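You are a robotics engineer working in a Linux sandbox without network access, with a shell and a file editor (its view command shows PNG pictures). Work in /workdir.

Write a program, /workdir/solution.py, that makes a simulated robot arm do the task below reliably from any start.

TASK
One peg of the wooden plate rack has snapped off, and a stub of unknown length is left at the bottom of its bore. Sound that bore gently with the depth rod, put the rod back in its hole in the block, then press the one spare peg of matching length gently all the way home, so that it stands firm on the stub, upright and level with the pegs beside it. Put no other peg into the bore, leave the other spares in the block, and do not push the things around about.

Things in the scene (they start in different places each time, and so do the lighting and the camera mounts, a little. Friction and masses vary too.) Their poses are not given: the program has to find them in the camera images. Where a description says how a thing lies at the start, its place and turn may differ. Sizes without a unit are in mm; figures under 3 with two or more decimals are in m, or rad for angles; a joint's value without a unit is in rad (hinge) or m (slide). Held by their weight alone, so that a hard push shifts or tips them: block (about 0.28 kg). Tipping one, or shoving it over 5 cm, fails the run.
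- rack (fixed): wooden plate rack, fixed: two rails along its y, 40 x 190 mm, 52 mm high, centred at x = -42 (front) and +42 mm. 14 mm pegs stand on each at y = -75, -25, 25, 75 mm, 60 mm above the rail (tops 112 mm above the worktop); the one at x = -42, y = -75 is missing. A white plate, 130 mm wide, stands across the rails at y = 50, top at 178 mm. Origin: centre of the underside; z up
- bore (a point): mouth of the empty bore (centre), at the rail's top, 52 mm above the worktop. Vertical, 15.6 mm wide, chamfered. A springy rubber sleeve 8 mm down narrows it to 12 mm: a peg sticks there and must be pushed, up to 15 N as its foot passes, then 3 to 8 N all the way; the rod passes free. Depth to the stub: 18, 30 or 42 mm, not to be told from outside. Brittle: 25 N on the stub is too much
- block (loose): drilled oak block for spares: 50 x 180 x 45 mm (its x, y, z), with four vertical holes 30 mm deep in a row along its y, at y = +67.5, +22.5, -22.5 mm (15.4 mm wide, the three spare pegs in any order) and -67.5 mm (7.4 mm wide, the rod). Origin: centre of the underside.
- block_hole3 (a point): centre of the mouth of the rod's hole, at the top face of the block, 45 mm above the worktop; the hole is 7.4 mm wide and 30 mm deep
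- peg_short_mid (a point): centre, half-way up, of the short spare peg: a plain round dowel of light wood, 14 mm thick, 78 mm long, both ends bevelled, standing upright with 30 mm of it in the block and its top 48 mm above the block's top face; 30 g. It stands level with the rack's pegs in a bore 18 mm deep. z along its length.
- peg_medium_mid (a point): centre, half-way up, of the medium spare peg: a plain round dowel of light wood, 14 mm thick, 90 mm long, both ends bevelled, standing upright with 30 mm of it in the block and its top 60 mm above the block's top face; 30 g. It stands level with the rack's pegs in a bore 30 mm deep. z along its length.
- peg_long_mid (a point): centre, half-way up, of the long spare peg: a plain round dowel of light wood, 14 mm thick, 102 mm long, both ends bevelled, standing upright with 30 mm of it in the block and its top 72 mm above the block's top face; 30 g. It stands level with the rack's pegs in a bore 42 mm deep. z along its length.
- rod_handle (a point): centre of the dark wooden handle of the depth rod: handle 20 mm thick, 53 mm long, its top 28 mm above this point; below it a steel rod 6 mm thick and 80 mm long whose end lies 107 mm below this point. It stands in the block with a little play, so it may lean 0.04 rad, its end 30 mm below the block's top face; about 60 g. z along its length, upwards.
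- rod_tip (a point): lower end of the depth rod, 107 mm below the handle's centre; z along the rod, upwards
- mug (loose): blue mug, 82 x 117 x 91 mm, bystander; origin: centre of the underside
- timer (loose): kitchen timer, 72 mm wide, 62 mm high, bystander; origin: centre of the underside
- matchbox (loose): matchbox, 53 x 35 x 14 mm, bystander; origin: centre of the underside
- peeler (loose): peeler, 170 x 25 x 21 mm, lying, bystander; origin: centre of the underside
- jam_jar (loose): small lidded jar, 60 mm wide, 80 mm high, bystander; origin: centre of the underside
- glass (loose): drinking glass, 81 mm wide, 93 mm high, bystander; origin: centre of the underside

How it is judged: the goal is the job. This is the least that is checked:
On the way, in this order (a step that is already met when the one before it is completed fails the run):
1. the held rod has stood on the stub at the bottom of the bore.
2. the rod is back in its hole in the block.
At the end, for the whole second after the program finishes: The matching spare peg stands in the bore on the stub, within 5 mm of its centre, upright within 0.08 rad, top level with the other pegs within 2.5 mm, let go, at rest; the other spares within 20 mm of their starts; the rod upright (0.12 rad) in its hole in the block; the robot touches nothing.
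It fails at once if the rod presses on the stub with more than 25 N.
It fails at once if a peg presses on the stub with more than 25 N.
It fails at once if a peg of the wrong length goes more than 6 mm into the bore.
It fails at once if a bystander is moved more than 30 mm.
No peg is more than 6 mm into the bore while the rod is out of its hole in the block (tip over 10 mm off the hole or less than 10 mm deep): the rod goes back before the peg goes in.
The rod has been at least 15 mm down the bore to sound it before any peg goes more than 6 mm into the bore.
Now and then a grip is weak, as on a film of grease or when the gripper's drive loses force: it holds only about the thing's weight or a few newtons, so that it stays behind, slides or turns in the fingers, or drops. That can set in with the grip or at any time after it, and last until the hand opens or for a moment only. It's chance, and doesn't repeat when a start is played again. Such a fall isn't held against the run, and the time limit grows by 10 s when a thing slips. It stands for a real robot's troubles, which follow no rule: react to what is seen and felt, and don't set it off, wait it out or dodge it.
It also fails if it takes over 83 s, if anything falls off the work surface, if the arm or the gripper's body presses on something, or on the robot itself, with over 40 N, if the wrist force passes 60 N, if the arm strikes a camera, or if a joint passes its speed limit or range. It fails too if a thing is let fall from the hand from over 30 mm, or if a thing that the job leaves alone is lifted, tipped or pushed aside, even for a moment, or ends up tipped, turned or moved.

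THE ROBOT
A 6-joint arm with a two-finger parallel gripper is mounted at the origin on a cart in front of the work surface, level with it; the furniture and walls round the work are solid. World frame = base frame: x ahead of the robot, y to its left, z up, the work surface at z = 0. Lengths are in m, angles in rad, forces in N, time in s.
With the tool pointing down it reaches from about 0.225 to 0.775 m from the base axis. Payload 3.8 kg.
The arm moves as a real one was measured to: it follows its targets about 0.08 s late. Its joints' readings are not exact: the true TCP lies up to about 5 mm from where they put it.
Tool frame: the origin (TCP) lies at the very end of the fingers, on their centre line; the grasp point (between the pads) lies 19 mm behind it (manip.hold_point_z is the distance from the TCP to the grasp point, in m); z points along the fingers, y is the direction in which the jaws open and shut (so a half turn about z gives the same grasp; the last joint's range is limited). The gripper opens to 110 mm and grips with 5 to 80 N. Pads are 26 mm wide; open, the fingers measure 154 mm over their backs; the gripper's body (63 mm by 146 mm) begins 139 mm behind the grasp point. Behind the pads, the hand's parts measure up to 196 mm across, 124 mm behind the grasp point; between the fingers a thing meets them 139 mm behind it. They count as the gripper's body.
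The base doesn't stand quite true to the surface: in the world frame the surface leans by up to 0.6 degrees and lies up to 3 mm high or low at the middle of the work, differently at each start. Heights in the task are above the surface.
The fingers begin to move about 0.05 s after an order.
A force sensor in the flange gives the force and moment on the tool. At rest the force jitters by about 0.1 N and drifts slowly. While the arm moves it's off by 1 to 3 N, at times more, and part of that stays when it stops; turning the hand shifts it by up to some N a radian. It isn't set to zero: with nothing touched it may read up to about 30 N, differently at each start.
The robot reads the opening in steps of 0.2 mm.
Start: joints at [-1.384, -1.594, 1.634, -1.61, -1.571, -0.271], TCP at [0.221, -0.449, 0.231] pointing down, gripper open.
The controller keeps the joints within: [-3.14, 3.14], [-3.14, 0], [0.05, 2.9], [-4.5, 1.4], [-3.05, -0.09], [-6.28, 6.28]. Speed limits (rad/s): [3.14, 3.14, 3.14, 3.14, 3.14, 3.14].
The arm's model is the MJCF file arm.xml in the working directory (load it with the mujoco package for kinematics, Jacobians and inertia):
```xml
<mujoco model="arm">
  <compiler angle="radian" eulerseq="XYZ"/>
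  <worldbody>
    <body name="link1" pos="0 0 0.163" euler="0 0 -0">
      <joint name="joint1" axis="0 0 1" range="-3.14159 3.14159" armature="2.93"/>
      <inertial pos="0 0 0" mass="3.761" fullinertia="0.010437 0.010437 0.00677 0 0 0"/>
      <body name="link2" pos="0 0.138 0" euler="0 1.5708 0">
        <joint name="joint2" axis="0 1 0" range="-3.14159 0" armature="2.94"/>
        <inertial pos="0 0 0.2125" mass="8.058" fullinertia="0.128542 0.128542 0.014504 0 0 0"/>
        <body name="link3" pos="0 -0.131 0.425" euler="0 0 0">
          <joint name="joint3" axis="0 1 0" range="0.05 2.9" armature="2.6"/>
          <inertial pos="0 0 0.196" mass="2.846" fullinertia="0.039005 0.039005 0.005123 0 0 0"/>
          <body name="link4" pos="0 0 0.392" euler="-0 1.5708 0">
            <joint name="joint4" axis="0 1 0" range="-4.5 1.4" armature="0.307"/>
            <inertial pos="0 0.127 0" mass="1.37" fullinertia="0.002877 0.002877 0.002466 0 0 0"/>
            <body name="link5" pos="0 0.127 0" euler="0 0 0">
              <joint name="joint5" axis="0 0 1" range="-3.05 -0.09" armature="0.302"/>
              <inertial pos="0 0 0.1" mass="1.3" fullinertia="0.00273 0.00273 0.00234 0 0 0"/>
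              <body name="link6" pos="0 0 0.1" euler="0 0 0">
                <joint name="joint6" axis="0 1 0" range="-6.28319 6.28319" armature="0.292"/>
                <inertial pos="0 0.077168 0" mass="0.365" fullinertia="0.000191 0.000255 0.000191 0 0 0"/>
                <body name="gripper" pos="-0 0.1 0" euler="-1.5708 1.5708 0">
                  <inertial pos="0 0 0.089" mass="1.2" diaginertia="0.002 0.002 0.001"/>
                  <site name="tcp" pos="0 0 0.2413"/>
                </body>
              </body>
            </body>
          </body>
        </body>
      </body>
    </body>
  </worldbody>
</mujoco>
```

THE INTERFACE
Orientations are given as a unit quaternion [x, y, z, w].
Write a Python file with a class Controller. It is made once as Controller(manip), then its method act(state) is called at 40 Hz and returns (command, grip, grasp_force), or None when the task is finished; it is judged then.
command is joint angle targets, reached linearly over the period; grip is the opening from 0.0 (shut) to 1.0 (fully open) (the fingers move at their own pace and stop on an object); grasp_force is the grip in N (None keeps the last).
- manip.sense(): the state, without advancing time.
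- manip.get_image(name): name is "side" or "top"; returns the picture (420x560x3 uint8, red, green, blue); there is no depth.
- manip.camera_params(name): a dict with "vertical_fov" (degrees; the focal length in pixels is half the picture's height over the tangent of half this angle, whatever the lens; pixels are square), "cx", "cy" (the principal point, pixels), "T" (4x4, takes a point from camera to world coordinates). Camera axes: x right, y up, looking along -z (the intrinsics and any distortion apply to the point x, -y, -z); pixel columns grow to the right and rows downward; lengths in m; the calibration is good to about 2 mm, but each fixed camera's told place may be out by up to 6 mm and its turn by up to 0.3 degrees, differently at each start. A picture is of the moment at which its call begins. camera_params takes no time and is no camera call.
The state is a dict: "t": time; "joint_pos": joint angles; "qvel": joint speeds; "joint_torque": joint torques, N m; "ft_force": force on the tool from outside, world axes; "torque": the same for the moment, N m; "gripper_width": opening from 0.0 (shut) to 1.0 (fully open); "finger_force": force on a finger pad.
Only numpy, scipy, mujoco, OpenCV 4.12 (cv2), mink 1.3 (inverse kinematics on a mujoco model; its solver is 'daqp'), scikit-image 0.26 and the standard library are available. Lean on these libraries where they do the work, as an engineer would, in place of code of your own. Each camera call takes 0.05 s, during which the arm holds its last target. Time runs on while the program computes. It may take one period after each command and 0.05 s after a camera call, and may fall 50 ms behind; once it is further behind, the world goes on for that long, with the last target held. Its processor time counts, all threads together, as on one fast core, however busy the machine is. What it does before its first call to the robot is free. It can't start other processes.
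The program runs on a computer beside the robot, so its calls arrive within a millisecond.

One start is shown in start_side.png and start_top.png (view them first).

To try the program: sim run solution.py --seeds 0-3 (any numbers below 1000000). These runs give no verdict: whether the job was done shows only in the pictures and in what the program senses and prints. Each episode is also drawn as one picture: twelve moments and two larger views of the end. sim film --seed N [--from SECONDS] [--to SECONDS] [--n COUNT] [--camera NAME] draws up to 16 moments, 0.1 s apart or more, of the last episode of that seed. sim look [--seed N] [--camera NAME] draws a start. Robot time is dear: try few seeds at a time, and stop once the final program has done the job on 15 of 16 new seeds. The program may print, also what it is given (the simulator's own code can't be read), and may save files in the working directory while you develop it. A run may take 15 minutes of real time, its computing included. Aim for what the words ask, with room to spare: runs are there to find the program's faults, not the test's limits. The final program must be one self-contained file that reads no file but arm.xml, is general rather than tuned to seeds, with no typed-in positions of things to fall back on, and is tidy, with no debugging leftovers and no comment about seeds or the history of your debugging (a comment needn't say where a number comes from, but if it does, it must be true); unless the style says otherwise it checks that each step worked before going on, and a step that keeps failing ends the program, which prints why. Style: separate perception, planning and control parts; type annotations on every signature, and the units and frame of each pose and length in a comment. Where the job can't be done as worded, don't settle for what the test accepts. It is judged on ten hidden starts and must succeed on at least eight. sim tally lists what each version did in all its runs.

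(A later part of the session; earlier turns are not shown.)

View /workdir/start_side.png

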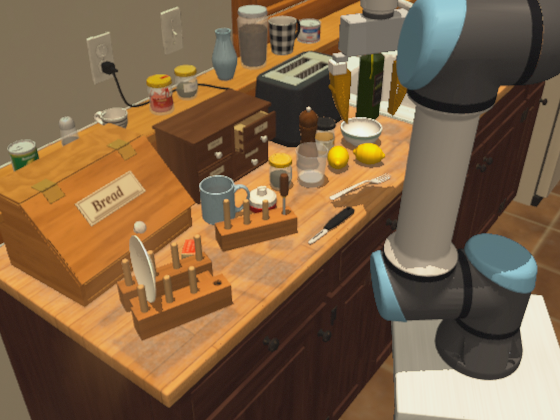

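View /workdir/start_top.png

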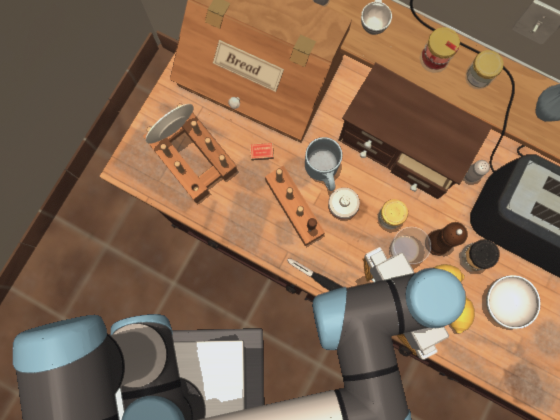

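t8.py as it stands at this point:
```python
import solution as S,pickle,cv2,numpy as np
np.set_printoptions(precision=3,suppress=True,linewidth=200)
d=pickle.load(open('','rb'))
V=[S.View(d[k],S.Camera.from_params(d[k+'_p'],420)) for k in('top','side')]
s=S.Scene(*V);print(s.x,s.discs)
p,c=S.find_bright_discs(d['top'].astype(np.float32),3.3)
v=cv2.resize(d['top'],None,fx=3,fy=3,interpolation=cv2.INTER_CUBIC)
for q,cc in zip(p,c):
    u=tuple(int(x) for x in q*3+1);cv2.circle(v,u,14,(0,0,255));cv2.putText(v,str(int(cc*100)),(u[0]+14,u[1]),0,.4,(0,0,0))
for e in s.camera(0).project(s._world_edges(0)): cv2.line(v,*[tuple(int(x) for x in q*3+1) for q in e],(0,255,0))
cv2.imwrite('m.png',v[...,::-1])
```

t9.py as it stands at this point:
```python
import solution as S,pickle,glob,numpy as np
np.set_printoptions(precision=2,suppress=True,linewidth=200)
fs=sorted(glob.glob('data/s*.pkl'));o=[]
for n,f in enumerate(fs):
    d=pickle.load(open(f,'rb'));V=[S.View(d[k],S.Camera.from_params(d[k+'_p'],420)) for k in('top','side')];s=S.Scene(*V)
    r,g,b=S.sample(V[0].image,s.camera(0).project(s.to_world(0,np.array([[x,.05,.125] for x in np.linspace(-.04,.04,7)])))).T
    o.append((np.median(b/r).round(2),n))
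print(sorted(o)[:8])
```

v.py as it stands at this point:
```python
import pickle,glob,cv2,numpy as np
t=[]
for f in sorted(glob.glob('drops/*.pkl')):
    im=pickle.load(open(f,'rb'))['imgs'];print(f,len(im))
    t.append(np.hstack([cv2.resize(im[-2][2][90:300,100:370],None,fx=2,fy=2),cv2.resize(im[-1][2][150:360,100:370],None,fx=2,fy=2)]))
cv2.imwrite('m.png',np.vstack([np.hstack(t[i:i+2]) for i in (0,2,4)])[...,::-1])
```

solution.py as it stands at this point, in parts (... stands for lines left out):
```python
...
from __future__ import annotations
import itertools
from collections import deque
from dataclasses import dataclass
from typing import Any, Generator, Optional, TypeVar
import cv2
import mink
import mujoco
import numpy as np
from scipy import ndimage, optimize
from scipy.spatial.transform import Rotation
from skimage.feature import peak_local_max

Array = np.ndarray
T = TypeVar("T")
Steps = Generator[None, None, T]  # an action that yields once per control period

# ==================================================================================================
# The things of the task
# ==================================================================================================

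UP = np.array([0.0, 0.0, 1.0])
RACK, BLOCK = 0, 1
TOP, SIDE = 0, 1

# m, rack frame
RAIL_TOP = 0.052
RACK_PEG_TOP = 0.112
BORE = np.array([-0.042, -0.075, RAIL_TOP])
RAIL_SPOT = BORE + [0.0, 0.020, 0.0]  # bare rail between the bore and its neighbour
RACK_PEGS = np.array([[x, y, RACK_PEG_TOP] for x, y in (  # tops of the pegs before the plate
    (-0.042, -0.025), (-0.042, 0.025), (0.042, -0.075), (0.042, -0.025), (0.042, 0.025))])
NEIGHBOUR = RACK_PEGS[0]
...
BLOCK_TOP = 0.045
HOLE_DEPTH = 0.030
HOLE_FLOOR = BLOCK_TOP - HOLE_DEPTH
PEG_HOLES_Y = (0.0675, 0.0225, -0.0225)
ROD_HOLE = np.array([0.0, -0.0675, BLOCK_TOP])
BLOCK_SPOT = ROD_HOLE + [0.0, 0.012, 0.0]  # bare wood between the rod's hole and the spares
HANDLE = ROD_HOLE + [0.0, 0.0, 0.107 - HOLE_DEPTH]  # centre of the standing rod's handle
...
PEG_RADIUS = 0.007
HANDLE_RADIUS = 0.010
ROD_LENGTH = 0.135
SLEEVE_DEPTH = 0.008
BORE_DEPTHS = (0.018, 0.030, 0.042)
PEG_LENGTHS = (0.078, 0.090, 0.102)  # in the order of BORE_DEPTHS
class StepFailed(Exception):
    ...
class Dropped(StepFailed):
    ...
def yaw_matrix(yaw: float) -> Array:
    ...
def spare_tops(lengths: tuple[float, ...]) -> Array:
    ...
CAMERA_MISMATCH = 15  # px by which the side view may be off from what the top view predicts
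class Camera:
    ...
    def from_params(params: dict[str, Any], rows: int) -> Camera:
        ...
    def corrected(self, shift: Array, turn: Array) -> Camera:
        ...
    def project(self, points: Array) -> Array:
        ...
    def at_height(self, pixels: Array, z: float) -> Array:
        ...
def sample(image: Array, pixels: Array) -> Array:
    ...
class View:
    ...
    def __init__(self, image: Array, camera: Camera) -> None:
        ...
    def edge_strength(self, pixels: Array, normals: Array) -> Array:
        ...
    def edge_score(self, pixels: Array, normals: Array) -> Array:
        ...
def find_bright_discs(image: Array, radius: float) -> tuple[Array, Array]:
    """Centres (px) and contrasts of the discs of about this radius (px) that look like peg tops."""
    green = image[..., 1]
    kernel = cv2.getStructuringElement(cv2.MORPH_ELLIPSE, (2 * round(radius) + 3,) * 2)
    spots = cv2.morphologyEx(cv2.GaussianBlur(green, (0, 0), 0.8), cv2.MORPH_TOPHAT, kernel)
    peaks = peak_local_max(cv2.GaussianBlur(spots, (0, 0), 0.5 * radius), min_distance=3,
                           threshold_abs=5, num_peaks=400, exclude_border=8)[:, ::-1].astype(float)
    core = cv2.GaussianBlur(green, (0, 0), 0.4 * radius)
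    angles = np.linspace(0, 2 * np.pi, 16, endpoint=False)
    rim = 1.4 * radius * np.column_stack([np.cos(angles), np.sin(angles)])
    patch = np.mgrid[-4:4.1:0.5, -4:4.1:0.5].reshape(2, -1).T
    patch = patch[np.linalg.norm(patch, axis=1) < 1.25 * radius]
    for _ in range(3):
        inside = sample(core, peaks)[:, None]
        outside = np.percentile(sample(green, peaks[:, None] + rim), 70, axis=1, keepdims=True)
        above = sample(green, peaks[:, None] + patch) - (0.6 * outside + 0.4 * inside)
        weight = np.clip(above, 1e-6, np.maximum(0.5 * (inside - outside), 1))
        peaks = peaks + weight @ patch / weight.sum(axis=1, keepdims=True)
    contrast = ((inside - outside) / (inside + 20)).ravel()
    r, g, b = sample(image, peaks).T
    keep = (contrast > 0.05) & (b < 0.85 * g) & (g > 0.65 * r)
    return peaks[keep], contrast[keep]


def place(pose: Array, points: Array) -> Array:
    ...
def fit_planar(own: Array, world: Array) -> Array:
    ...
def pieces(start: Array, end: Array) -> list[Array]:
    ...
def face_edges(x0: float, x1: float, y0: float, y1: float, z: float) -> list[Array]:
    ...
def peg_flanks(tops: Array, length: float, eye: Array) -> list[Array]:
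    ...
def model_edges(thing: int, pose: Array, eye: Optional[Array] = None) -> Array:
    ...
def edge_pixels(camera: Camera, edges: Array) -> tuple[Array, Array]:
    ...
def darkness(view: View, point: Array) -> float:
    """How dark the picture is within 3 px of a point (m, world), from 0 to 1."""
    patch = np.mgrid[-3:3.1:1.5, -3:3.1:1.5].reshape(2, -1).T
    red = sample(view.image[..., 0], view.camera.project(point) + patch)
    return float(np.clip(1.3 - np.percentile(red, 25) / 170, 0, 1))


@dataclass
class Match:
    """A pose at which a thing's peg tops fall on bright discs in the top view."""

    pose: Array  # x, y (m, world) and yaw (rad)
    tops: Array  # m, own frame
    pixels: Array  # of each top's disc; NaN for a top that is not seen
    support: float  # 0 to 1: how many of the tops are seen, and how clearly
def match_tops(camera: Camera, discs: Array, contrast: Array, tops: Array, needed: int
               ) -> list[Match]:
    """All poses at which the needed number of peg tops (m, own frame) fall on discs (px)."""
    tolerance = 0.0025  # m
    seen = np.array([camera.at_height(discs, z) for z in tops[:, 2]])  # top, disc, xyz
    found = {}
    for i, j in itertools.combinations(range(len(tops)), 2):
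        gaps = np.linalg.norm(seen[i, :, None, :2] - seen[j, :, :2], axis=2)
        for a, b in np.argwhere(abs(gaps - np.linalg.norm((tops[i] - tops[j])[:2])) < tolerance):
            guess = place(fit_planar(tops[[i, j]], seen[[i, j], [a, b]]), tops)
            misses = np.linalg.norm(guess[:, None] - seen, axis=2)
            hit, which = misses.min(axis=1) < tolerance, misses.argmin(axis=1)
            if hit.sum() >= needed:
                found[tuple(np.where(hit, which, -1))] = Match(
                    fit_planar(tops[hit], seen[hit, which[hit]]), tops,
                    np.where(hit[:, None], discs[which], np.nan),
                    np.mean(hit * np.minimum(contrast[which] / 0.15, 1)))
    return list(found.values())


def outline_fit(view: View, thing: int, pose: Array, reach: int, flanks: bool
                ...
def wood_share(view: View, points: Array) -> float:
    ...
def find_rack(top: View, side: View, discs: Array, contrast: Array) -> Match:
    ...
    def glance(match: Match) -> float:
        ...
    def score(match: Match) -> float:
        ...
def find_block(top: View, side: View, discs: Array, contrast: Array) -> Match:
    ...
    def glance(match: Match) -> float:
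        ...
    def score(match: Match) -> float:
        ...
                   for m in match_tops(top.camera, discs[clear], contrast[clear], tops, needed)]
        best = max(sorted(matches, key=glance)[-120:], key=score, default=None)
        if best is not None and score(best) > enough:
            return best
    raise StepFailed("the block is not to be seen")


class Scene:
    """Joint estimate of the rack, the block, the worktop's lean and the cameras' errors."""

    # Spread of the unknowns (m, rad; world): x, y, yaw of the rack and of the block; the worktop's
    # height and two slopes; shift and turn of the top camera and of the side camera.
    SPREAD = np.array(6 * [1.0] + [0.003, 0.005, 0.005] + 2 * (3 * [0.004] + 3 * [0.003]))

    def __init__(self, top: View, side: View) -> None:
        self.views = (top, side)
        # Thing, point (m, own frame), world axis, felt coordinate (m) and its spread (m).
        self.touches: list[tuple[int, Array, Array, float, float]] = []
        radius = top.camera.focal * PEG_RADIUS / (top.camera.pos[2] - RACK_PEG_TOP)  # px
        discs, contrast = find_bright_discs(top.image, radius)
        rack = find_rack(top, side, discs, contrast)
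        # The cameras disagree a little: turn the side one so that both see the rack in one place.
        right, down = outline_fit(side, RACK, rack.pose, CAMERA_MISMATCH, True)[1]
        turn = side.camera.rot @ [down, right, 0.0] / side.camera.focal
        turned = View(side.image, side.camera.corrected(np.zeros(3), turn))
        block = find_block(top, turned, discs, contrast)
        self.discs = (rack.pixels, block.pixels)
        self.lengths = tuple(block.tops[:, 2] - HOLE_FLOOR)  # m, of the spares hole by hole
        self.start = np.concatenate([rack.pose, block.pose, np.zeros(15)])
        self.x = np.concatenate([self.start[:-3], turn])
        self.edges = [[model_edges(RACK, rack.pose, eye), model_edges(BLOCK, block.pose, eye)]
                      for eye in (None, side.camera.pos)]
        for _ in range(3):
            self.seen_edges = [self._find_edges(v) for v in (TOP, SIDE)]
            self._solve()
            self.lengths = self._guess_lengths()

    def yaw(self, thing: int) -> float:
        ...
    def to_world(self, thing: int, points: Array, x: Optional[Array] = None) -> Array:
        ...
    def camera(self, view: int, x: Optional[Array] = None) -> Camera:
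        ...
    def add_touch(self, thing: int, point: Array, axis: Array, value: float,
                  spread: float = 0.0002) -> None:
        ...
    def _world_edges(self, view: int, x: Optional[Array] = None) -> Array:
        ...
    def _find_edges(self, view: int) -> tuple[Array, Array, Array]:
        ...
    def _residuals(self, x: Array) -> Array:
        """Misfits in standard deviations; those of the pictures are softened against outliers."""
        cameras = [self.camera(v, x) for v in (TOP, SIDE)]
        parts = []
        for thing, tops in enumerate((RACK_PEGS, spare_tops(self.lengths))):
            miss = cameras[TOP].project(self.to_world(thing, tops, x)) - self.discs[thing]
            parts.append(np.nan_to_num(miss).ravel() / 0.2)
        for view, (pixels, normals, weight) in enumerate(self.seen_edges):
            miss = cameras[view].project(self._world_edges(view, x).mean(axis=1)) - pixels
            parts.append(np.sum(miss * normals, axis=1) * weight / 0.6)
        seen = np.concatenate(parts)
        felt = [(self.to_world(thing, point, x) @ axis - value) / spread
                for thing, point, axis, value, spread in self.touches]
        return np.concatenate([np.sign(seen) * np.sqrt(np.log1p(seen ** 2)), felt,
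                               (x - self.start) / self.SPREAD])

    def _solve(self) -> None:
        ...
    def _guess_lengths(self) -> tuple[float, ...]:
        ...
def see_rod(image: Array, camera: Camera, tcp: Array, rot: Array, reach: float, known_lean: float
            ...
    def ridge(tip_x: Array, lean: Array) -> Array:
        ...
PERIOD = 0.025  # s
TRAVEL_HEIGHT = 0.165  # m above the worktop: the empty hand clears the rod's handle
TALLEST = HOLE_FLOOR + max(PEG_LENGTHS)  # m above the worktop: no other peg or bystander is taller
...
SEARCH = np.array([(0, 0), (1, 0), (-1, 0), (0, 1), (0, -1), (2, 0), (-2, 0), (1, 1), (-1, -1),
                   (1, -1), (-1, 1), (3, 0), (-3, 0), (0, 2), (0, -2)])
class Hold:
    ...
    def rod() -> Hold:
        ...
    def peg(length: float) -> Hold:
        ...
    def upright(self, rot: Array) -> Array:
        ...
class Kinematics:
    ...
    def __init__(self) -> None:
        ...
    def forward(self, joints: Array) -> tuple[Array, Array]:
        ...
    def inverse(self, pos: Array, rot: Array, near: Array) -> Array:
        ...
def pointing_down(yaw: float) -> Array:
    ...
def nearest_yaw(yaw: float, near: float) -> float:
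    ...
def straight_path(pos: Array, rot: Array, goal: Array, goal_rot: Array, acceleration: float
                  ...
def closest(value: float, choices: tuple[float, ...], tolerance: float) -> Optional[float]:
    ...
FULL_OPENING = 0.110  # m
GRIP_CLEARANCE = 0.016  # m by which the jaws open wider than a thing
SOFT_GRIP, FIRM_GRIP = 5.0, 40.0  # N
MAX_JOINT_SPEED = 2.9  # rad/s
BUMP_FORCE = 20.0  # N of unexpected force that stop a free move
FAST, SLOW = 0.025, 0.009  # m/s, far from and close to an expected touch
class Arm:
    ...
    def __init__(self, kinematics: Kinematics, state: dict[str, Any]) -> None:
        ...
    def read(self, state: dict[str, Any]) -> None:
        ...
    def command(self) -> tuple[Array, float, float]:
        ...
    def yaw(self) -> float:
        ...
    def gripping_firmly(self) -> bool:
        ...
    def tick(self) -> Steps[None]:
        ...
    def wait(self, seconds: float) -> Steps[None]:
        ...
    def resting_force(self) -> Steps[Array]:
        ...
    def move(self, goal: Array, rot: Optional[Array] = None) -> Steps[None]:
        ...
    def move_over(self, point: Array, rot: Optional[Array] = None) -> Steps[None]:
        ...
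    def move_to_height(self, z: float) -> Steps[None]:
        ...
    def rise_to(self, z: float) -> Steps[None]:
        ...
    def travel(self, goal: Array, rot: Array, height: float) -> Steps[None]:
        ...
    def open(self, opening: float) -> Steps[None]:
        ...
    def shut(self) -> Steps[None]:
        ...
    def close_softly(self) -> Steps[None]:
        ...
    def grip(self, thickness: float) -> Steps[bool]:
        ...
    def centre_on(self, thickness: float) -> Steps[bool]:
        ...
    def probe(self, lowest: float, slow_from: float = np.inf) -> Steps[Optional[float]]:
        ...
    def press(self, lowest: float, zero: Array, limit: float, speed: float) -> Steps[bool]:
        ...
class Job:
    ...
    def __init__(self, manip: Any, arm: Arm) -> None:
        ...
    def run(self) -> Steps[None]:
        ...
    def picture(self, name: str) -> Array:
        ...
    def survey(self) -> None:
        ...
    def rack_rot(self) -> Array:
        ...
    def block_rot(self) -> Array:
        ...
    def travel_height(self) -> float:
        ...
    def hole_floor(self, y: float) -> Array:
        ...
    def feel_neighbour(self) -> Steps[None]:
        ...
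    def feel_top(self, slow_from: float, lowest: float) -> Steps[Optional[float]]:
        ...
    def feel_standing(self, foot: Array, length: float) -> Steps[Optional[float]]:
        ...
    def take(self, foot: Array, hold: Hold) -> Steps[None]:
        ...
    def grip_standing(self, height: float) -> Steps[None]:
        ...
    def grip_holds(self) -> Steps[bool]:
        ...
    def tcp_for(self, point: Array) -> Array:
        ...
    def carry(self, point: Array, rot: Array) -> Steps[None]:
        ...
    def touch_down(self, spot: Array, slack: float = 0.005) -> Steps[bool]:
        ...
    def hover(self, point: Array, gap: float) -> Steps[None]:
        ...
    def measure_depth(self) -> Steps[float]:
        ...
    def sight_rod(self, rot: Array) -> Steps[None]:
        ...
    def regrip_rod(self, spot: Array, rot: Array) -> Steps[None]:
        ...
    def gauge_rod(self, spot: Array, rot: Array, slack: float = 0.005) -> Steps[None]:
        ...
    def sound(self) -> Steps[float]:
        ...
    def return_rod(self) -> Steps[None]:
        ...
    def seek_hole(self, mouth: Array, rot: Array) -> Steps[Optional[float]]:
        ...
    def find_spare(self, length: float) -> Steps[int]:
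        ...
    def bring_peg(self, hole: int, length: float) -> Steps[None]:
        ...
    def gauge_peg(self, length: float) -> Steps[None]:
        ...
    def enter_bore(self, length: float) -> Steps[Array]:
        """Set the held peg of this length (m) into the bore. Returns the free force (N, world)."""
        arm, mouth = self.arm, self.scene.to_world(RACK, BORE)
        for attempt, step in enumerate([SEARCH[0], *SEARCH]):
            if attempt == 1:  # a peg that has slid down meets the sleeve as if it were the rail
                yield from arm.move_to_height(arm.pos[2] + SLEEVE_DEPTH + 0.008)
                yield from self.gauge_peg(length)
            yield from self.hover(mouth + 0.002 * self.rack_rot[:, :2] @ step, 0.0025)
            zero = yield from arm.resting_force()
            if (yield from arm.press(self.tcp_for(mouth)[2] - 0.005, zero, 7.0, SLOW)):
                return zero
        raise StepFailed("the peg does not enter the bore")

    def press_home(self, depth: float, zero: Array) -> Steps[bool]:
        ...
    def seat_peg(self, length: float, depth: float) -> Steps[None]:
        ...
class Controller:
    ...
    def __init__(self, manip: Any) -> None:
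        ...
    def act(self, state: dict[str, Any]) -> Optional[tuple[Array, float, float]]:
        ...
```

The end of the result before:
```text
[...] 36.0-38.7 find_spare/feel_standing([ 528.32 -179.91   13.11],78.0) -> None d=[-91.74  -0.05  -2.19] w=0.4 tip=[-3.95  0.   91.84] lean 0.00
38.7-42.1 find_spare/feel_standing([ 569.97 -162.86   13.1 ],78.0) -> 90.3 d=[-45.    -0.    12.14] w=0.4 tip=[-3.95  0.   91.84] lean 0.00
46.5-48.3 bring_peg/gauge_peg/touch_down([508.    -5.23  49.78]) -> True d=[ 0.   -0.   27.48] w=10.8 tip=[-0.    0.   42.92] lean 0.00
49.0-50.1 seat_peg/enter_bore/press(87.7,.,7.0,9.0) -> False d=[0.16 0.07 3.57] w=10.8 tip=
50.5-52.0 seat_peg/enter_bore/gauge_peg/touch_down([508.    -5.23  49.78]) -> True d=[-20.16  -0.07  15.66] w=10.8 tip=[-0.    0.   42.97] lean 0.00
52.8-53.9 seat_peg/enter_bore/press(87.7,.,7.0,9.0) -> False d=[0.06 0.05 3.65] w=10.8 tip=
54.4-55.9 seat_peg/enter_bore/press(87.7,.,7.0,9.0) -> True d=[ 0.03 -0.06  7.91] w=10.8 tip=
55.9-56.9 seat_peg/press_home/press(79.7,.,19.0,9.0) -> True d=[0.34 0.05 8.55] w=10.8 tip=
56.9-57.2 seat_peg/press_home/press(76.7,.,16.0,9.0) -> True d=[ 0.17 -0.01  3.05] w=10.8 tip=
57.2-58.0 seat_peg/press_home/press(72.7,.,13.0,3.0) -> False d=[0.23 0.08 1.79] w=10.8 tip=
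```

```bash
cd /workdir; cat > t8.py <<'E'
import solution as S,pickle,cv2,numpy as np
np.set_printoptions(precision=3,suppress=True,linewidth=200)
rows=[]
for k in('536_265','570_188'):
    im=pickle.load(open(f'data/r_{k}.pkl','rb'))['imgs']
    V=[S.View(i[2],S.Camera.from_params(i[6],420)) for i in im[:2]]
    s=S.Scene(*V);print(s.x,s.start[:6],im[-1][5][:6],s.lengths);r=[]
    for v,sl in((0,np.s_[115*5:255*5,135*5:335*5]),(1,np.s_[190*5:330*5,110*5:310*5])):
        a=cv2.resize(im[v][2],None,fx=5,fy=5,interpolation=cv2.INTER_CUBIC);c=s.camera(v);P=lambda q:tuple(int(x) for x in q*5+2)
        for e in c.project(s._world_edges(v)): cv2.line(a,P(e[0]),P(e[1]),(0,255,0))
        for q in c.project(np.vstack([s.to_world(1,S.spare_tops(s.lengths)),s.to_world(0,S.RACK_PEGS),s.to_world(0,S.BORE)])): cv2.circle(a,P(q),2,(255,0,0),-1)
        if v==0:
            for q in np.vstack(s.discs):
                if q[0]==q[0]: cv2.circle(a,P(q),16,(0,0,255))
        r.append(a[sl])
    rows.append(np.hstack(r))
cv2.imwrite('m.png',np.vstack(rows)[...,::-1])
E
python t8.py
```

View /workdir/m.png

```text
[ 0.538 -0.057 -0.998  0.471 -0.265 -0.871  0.001  0.    -0.004  0.002 -0.    -0.002  0.    -0.001  0.001 -0.002  0.     0.     0.001  0.    -0.002] [ 0.536 -0.057 -0.985  0.469 -0.265 -0.867] [ 0.541 -0.05  -0.996  0.473 -0.26  -0.869] (0.102, 0.09, 0.078)
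[ 0.573 -0.024 -1.207  0.506 -0.187 -1.182  0.     0.    -0.001  0.001  0.001 -0.002  0.001 -0.     0.    -0.001 -0.001  0.002 -0.001  0.    -0.001] [ 0.571 -0.026 -1.197  0.504 -0.188 -1.201] [ 0.574 -0.025 -1.207  0.508 -0.188 -1.181] (0.09, 0.078, 0.102)
```

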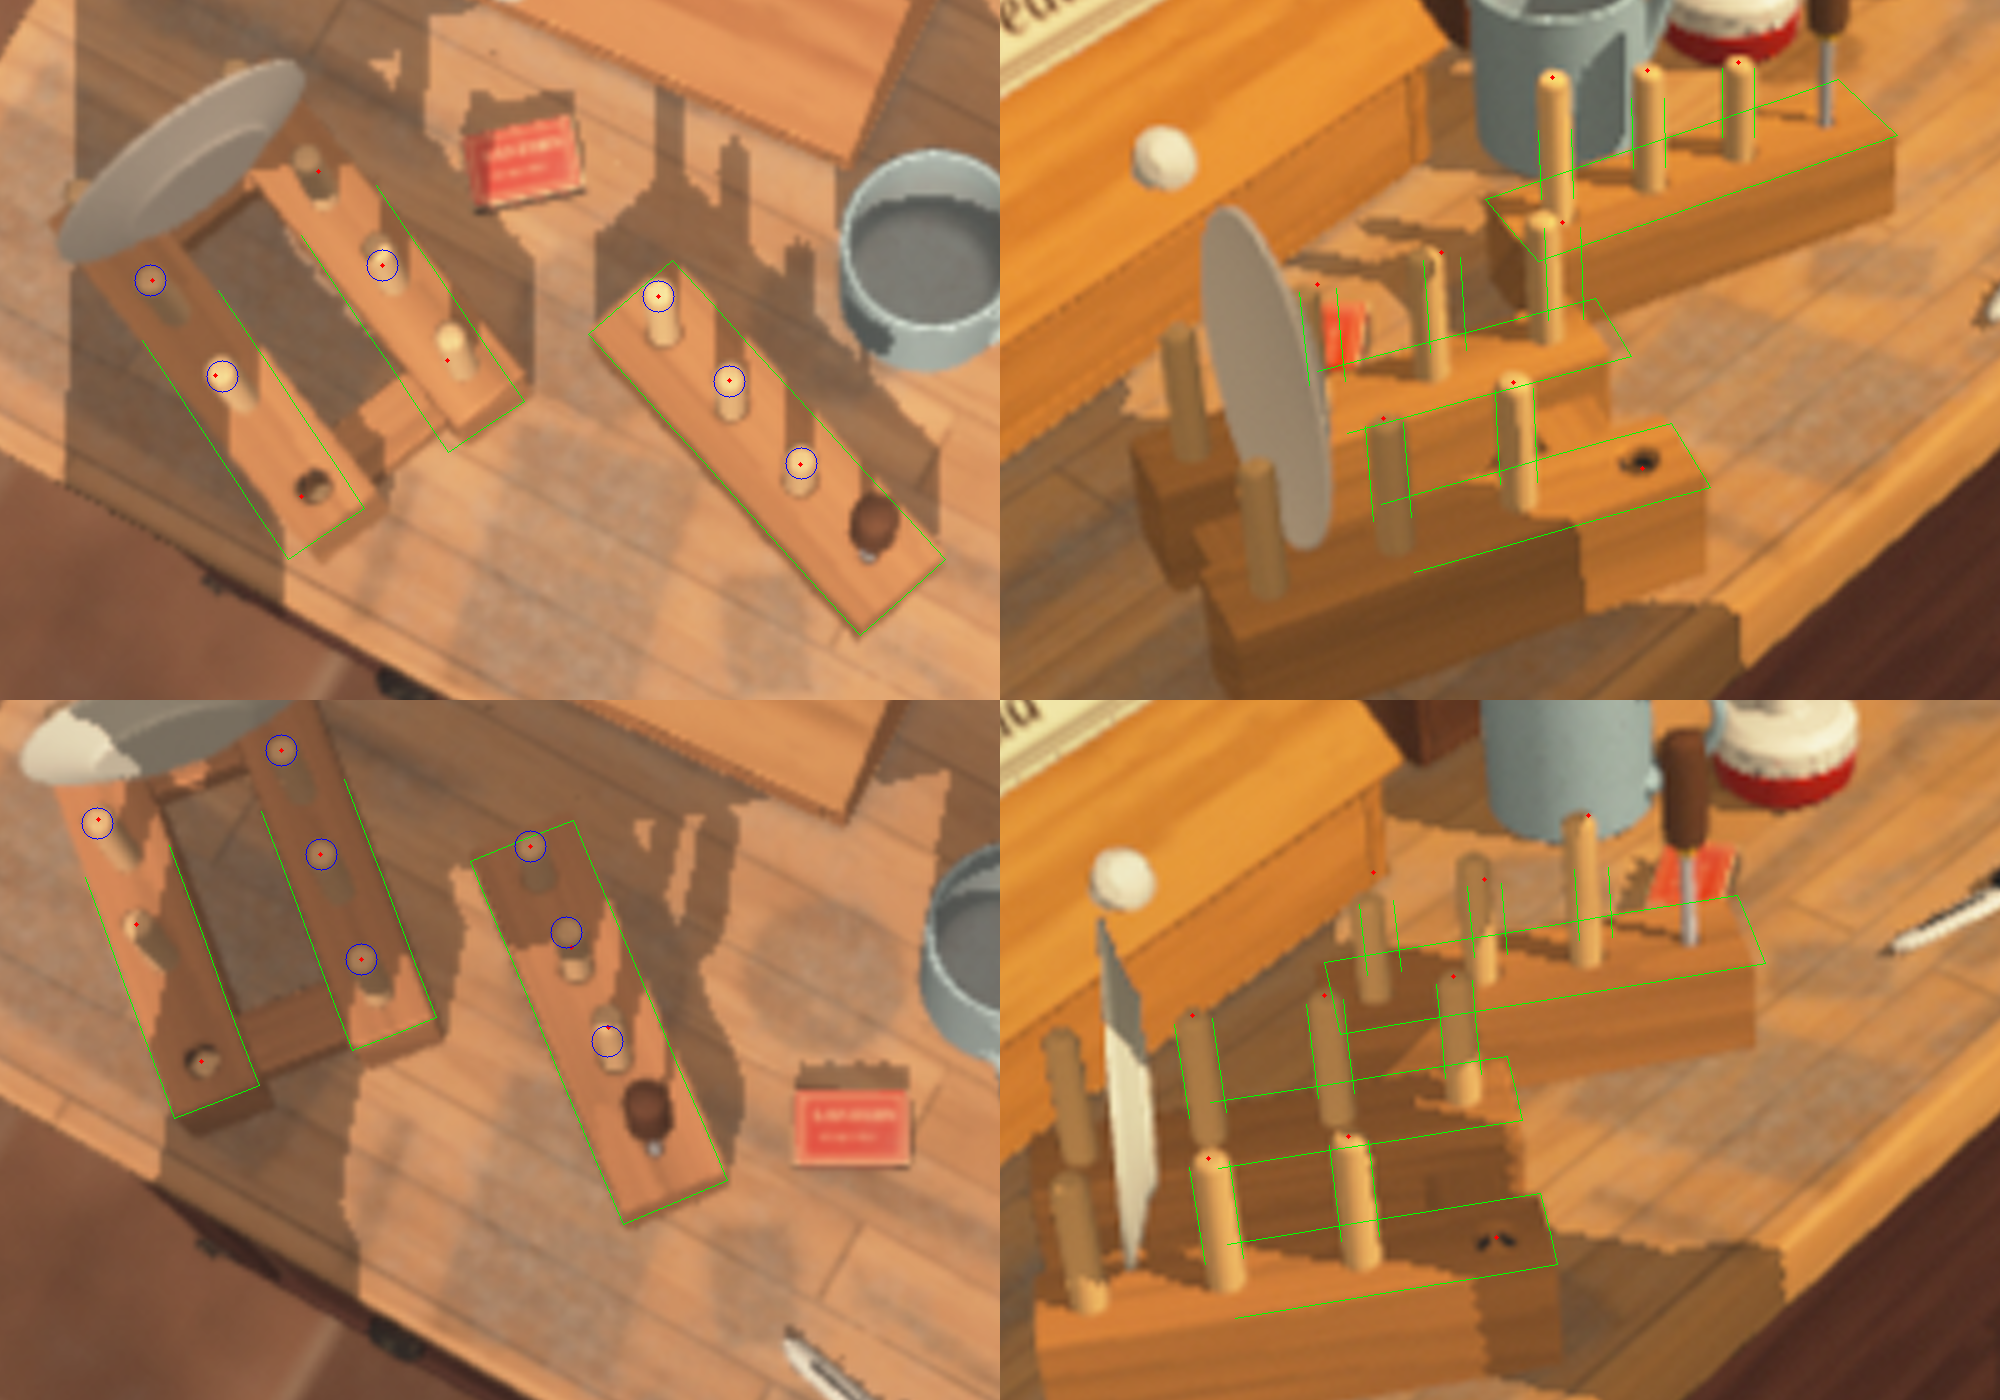

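```bash
cd /workdir; cp solution.py v3.py; python - <<'E'
s=open('solution.py').read()
def rep(a,b,n=1):
    global s
    assert s.count(a)==n,(a,s.count(a)); s=s.replace(a,b)
def between(a,b,new):
    global s
    i=s.index(a);j=s.index(b,i) if b else len(s); s=s[:i]+new+s[j:]
rep('''    pixels: Array  # of each top's disc; NaN for a top that is not seen
''','')
rep('''                    np.where(hit[:, None], discs[which], np.nan),
''','')
rep('''class Scene:''','''def find_peg(paleness: Array, camera: Camera, foot: Array, top: Array) -> Array:
    """Pixel of the middle of a peg that is expected to show from foot to top (m, world).

    A peg is paler in hue than the oak round it, which, unlike brightness, holds in shadows too.
    """
    ends = camera.project(np.array([foot, top]))
    radius = camera.focal * PEG_RADIUS / np.linalg.norm(top - camera.pos)  # px
    along = ends[1] - ends[0]
    cap = np.linspace(-np.pi / 2, np.pi / 2, 9)
    angles = np.arctan2(along[1], along[0]) + np.concatenate(
        [cap, cap + np.pi, np.repeat([np.pi / 2, -np.pi / 2], 4)])
    shares = np.concatenate([np.ones(9), np.zeros(9), np.tile(np.linspace(0.2, 0.8, 4), 2)])
    normals = np.column_stack([np.cos(angles), np.sin(angles)])
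    axis = ends[0] + shares[:, None] * along
    shift = np.zeros(2)
    for reach, step in ((5.0, 0.5), (0.6, 0.05)):
        shifts = shift + np.mgrid[-reach:reach:step, -reach:reach:step].reshape(2, -1).T
        inside, outside = (sample(paleness, axis + (radius + d) * normals + shifts[:, None])
                           for d in (-1.0, 1.0))
        shift = shifts[np.tanh((inside - outside) / 0.25).sum(axis=1).argmax()]
    return ends.mean(axis=0) + shift


def refine(view: View, match: Match, base: float) -> tuple[Array, Array]:
    """A better pose for a match whose pegs rise from height base (m), and their middles' pixels."""
    red, green, blue = np.moveaxis(view.image, 2, 0)
    paleness = (green + blue) / (red + 1.0)
    feet, middles = at_level(match.tops, base), peg_middles(match.tops, base)
    pixels = np.array([find_peg(paleness, view.camera, *place(match.pose, np.array(ends)))
                       for ends in zip(feet, match.tops)])

    def misses(pose: Array) -> Array:
        return (view.camera.project(place(pose, middles)) - pixels).ravel()

    fit = optimize.least_squares(misses, match.pose, loss="soft_l1", f_scale=0.3, x_scale=0.01)
    return fit.x, pixels


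class Scene:''')
rep('''    feet, middles = at_level(match.tops, base), peg_middles(match.tops, base)
''','''    middles = peg_middles(match.tops, base)
''')
rep("zip(feet, match.tops)","zip(2 * middles - match.tops, match.tops)")
rep('''# ==================================================================================================
# Perception''','''def peg_middles(tops: Array, base: float) -> Array:
    """Middles of the parts of pegs that show between height base and their tops (m, own frame)."""
    return tops * [1.0, 1.0, 0.5] + 0.5 * base * UP


# ==================================================================================================
# Perception''')
between("        rack = find_rack(top, side","        for _ in range(3):\n            self.seen",'''        rack, rack_pegs = refine(top, find_rack(top, side, discs, contrast), RAIL_TOP)
        # The cameras disagree a little: turn the side one so that both see the rack in one place.
        right, down = outline_fit(side, RACK, rack, CAMERA_MISMATCH, True)[1]
        turn = side.camera.rot @ [down, right, 0.0] / side.camera.focal
        turned = View(side.image, side.camera.corrected(np.zeros(3), turn))
        match = find_block(top, turned, discs, contrast)
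        block, block_pegs = refine(top, match, BLOCK_TOP)
        self.seen_pegs = (rack_pegs, block_pegs)  # px, top view
        self.lengths = tuple(match.tops[:, 2] - HOLE_FLOOR)  # m, of the spares hole by hole
        self.start = np.concatenate([rack, block, np.zeros(15)])
        self.x = np.concatenate([self.start[:-3], turn])
        self.edges = [[model_edges(RACK, rack, eye), model_edges(BLOCK, block, eye)]
                      for eye in (None, side.camera.pos)]
''')
rep('''        for thing, tops in enumerate((RACK_PEGS, spare_tops(self.lengths))):
            miss = cameras[TOP].project(self.to_world(thing, tops, x)) - self.discs[thing]
            parts.append(np.nan_to_num(miss).ravel() / 0.2)
''','''        for thing, middles in ((RACK, peg_middles(RACK_PEGS, RAIL_TOP)),
                               (BLOCK, peg_middles(spare_tops(self.lengths), BLOCK_TOP))):
            miss = cameras[TOP].project(self.to_world(thing, middles, x)) - self.seen_pegs[thing]
            parts.append(miss.ravel() / 0.25)
''')
rep("mouth + 0.002 * self.rack_rot[:, :2] @ step","mouth + 0.003 * self.rack_rot[:, :2] @ step")
open('solution.py','w').write(s)
E
cat > t10.py <<'E'
import solution as S,v3 as O,pickle,glob,numpy as np
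np.set_printoptions(precision=1,suppress=True,linewidth=200)
D=[pickle.load(open(f,'rb')) for f in sorted(glob.glob('data/s*.pkl'))]
for f in sorted(glob.glob('drops/*.pkl')):
    im=pickle.load(open(f,'rb'))['imgs'];D.append({'top':im[0][2],'top_p':im[0][6],'side':im[1][2],'side_p':im[1][6]})
R=[]
for n,d in enumerate(D):
    o=[]
    for M in(S,O):
        s=M.Scene(*[M.View(d[k],M.Camera.from_params(d[k+'_p'],420)) for k in('top','side')])
        P=np.vstack([s.to_world(0,S.BORE),s.to_world(1,S.ROD_HOLE),s.to_world(1,np.array([0,.0675,.045]))])-s.to_world(0,S.NEIGHBOUR)
        r=s._residuals(s.x);o.append((P[:,:2],s.lengths,np.sqrt(np.expm1(r[:16]**2))*(.25 if M is S else .2),(r**2).sum(),(r[16:-21]**2).sum()))
    e=np.linalg.norm(o[0][0]-o[1][0],axis=1)*1000;R.append(np.r_[e,np.median(o[0][2]),np.median(o[1][2]),o[0][4],o[1][4]])
    if e.max()>.9 or o[0][1]!=o[1][1] or o[0][2].max()>1: print(n,e,o[0][1],o[0][1]==o[1][1],o[0][2],'edge cost new/old',round(o[0][4]),round(o[1][4]))
np.set_printoptions(precision=2);print(np.median(R,axis=0),np.mean(R,axis=0))
E
OMP_NUM_THREADS=1 python t10.py; sed -i 's/s.discs/s.seen_pegs/' t8.py; python t8.py
```

View /workdir/m.png

```text
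9 [4.  2.1 1.9] (0.102, 0.09, 0.078) True [0.1 0.1 0.2 0.2 0.  0.  0.  0.  0.  0.  0.1 0.2 0.1 0.  0.1 0. ] edge cost new/old 27 39
11 [0.  1.6 1.8] (0.078, 0.102, 0.09) True [0.1 0.  0.1 0.  0.  0.1 0.1 0.  0.1 0.  0.  0.1 0.  0.  0.2 0.1] edge cost new/old 25 25
13 [0.1 4.1 3.9] (0.09, 0.078, 0.102) True [0.  0.  0.  0.  0.  0.  0.  0.1 0.  0.  0.4 1.5 0.1 0.4 0.3 1.4] edge cost new/old 21 28
24 [0.1 1.  0.8] (0.078, 0.09, 0.102) True [0.1 0.1 0.  0.  0.1 0.  0.1 0.2 0.  0.1 0.  0.2 0.  0.1 0.1 0.1] edge cost new/old 22 20
36 [0.1 1.9 1.3] (0.102, 0.078, 0.09) True [0.  0.2 0.1 0.  0.  0.  0.  0.1 0.  0.1 0.1 0.1 0.2 0.9 0.1 0.2] edge cost new/old 35 35
38 [0.1 1.4 0.6] (0.09, 0.102, 0.078) True [0.1 0.1 0.1 0.  0.  0.  0.1 0.  0.1 0.  0.  0.2 0.2 0.  0.1 0. ] edge cost new/old 31 32
76 [0.1 1.1 1. ] (0.09, 0.078, 0.102) True [0.  0.  0.1 0.  0.1 0.2 0.  0.  0.  0.1 0.  0.4 0.  0.1 0.1 0. ] edge cost new/old 47 40
77 [0.2 1.3 1.1] (0.102, 0.09, 0.078) True [0.2 0.  0.  0.1 0.1 0.1 0.  0.1 0.  0.  0.  0.5 0.1 0.  0.  0. ] edge cost new/old 31 40
[ 0.1   0.48  0.42  0.05  0.04 24.54 24.54] [ 0.16  0.57  0.52  0.05  0.04 25.41 25.41]
[ 0.542 -0.054 -0.916  0.471 -0.265 -0.871  0.    -0.001 -0.003  0.001  0.    -0.     0.    -0.     0.002 -0.001 -0.    -0.     0.001 -0.    -0.002] [ 0.541 -0.054 -0.918  0.47  -0.265 -0.87 ] [ 0.541 -0.05  -0.996  0.473 -0.26  -0.869] (0.102, 0.09, 0.078)
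[ 0.573 -0.025 -1.205  0.51  -0.188 -1.175 -0.001  0.001  0.002  0.001  0.    -0.001 -0.    -0.     0.001 -0.001 -0.     0.002 -0.002  0.    -0.001] [ 0.572 -0.026 -1.206  0.507 -0.189 -1.181] [ 0.574 -0.025 -1.207  0.508 -0.188 -1.181] (0.09, 0.078, 0.102)
```

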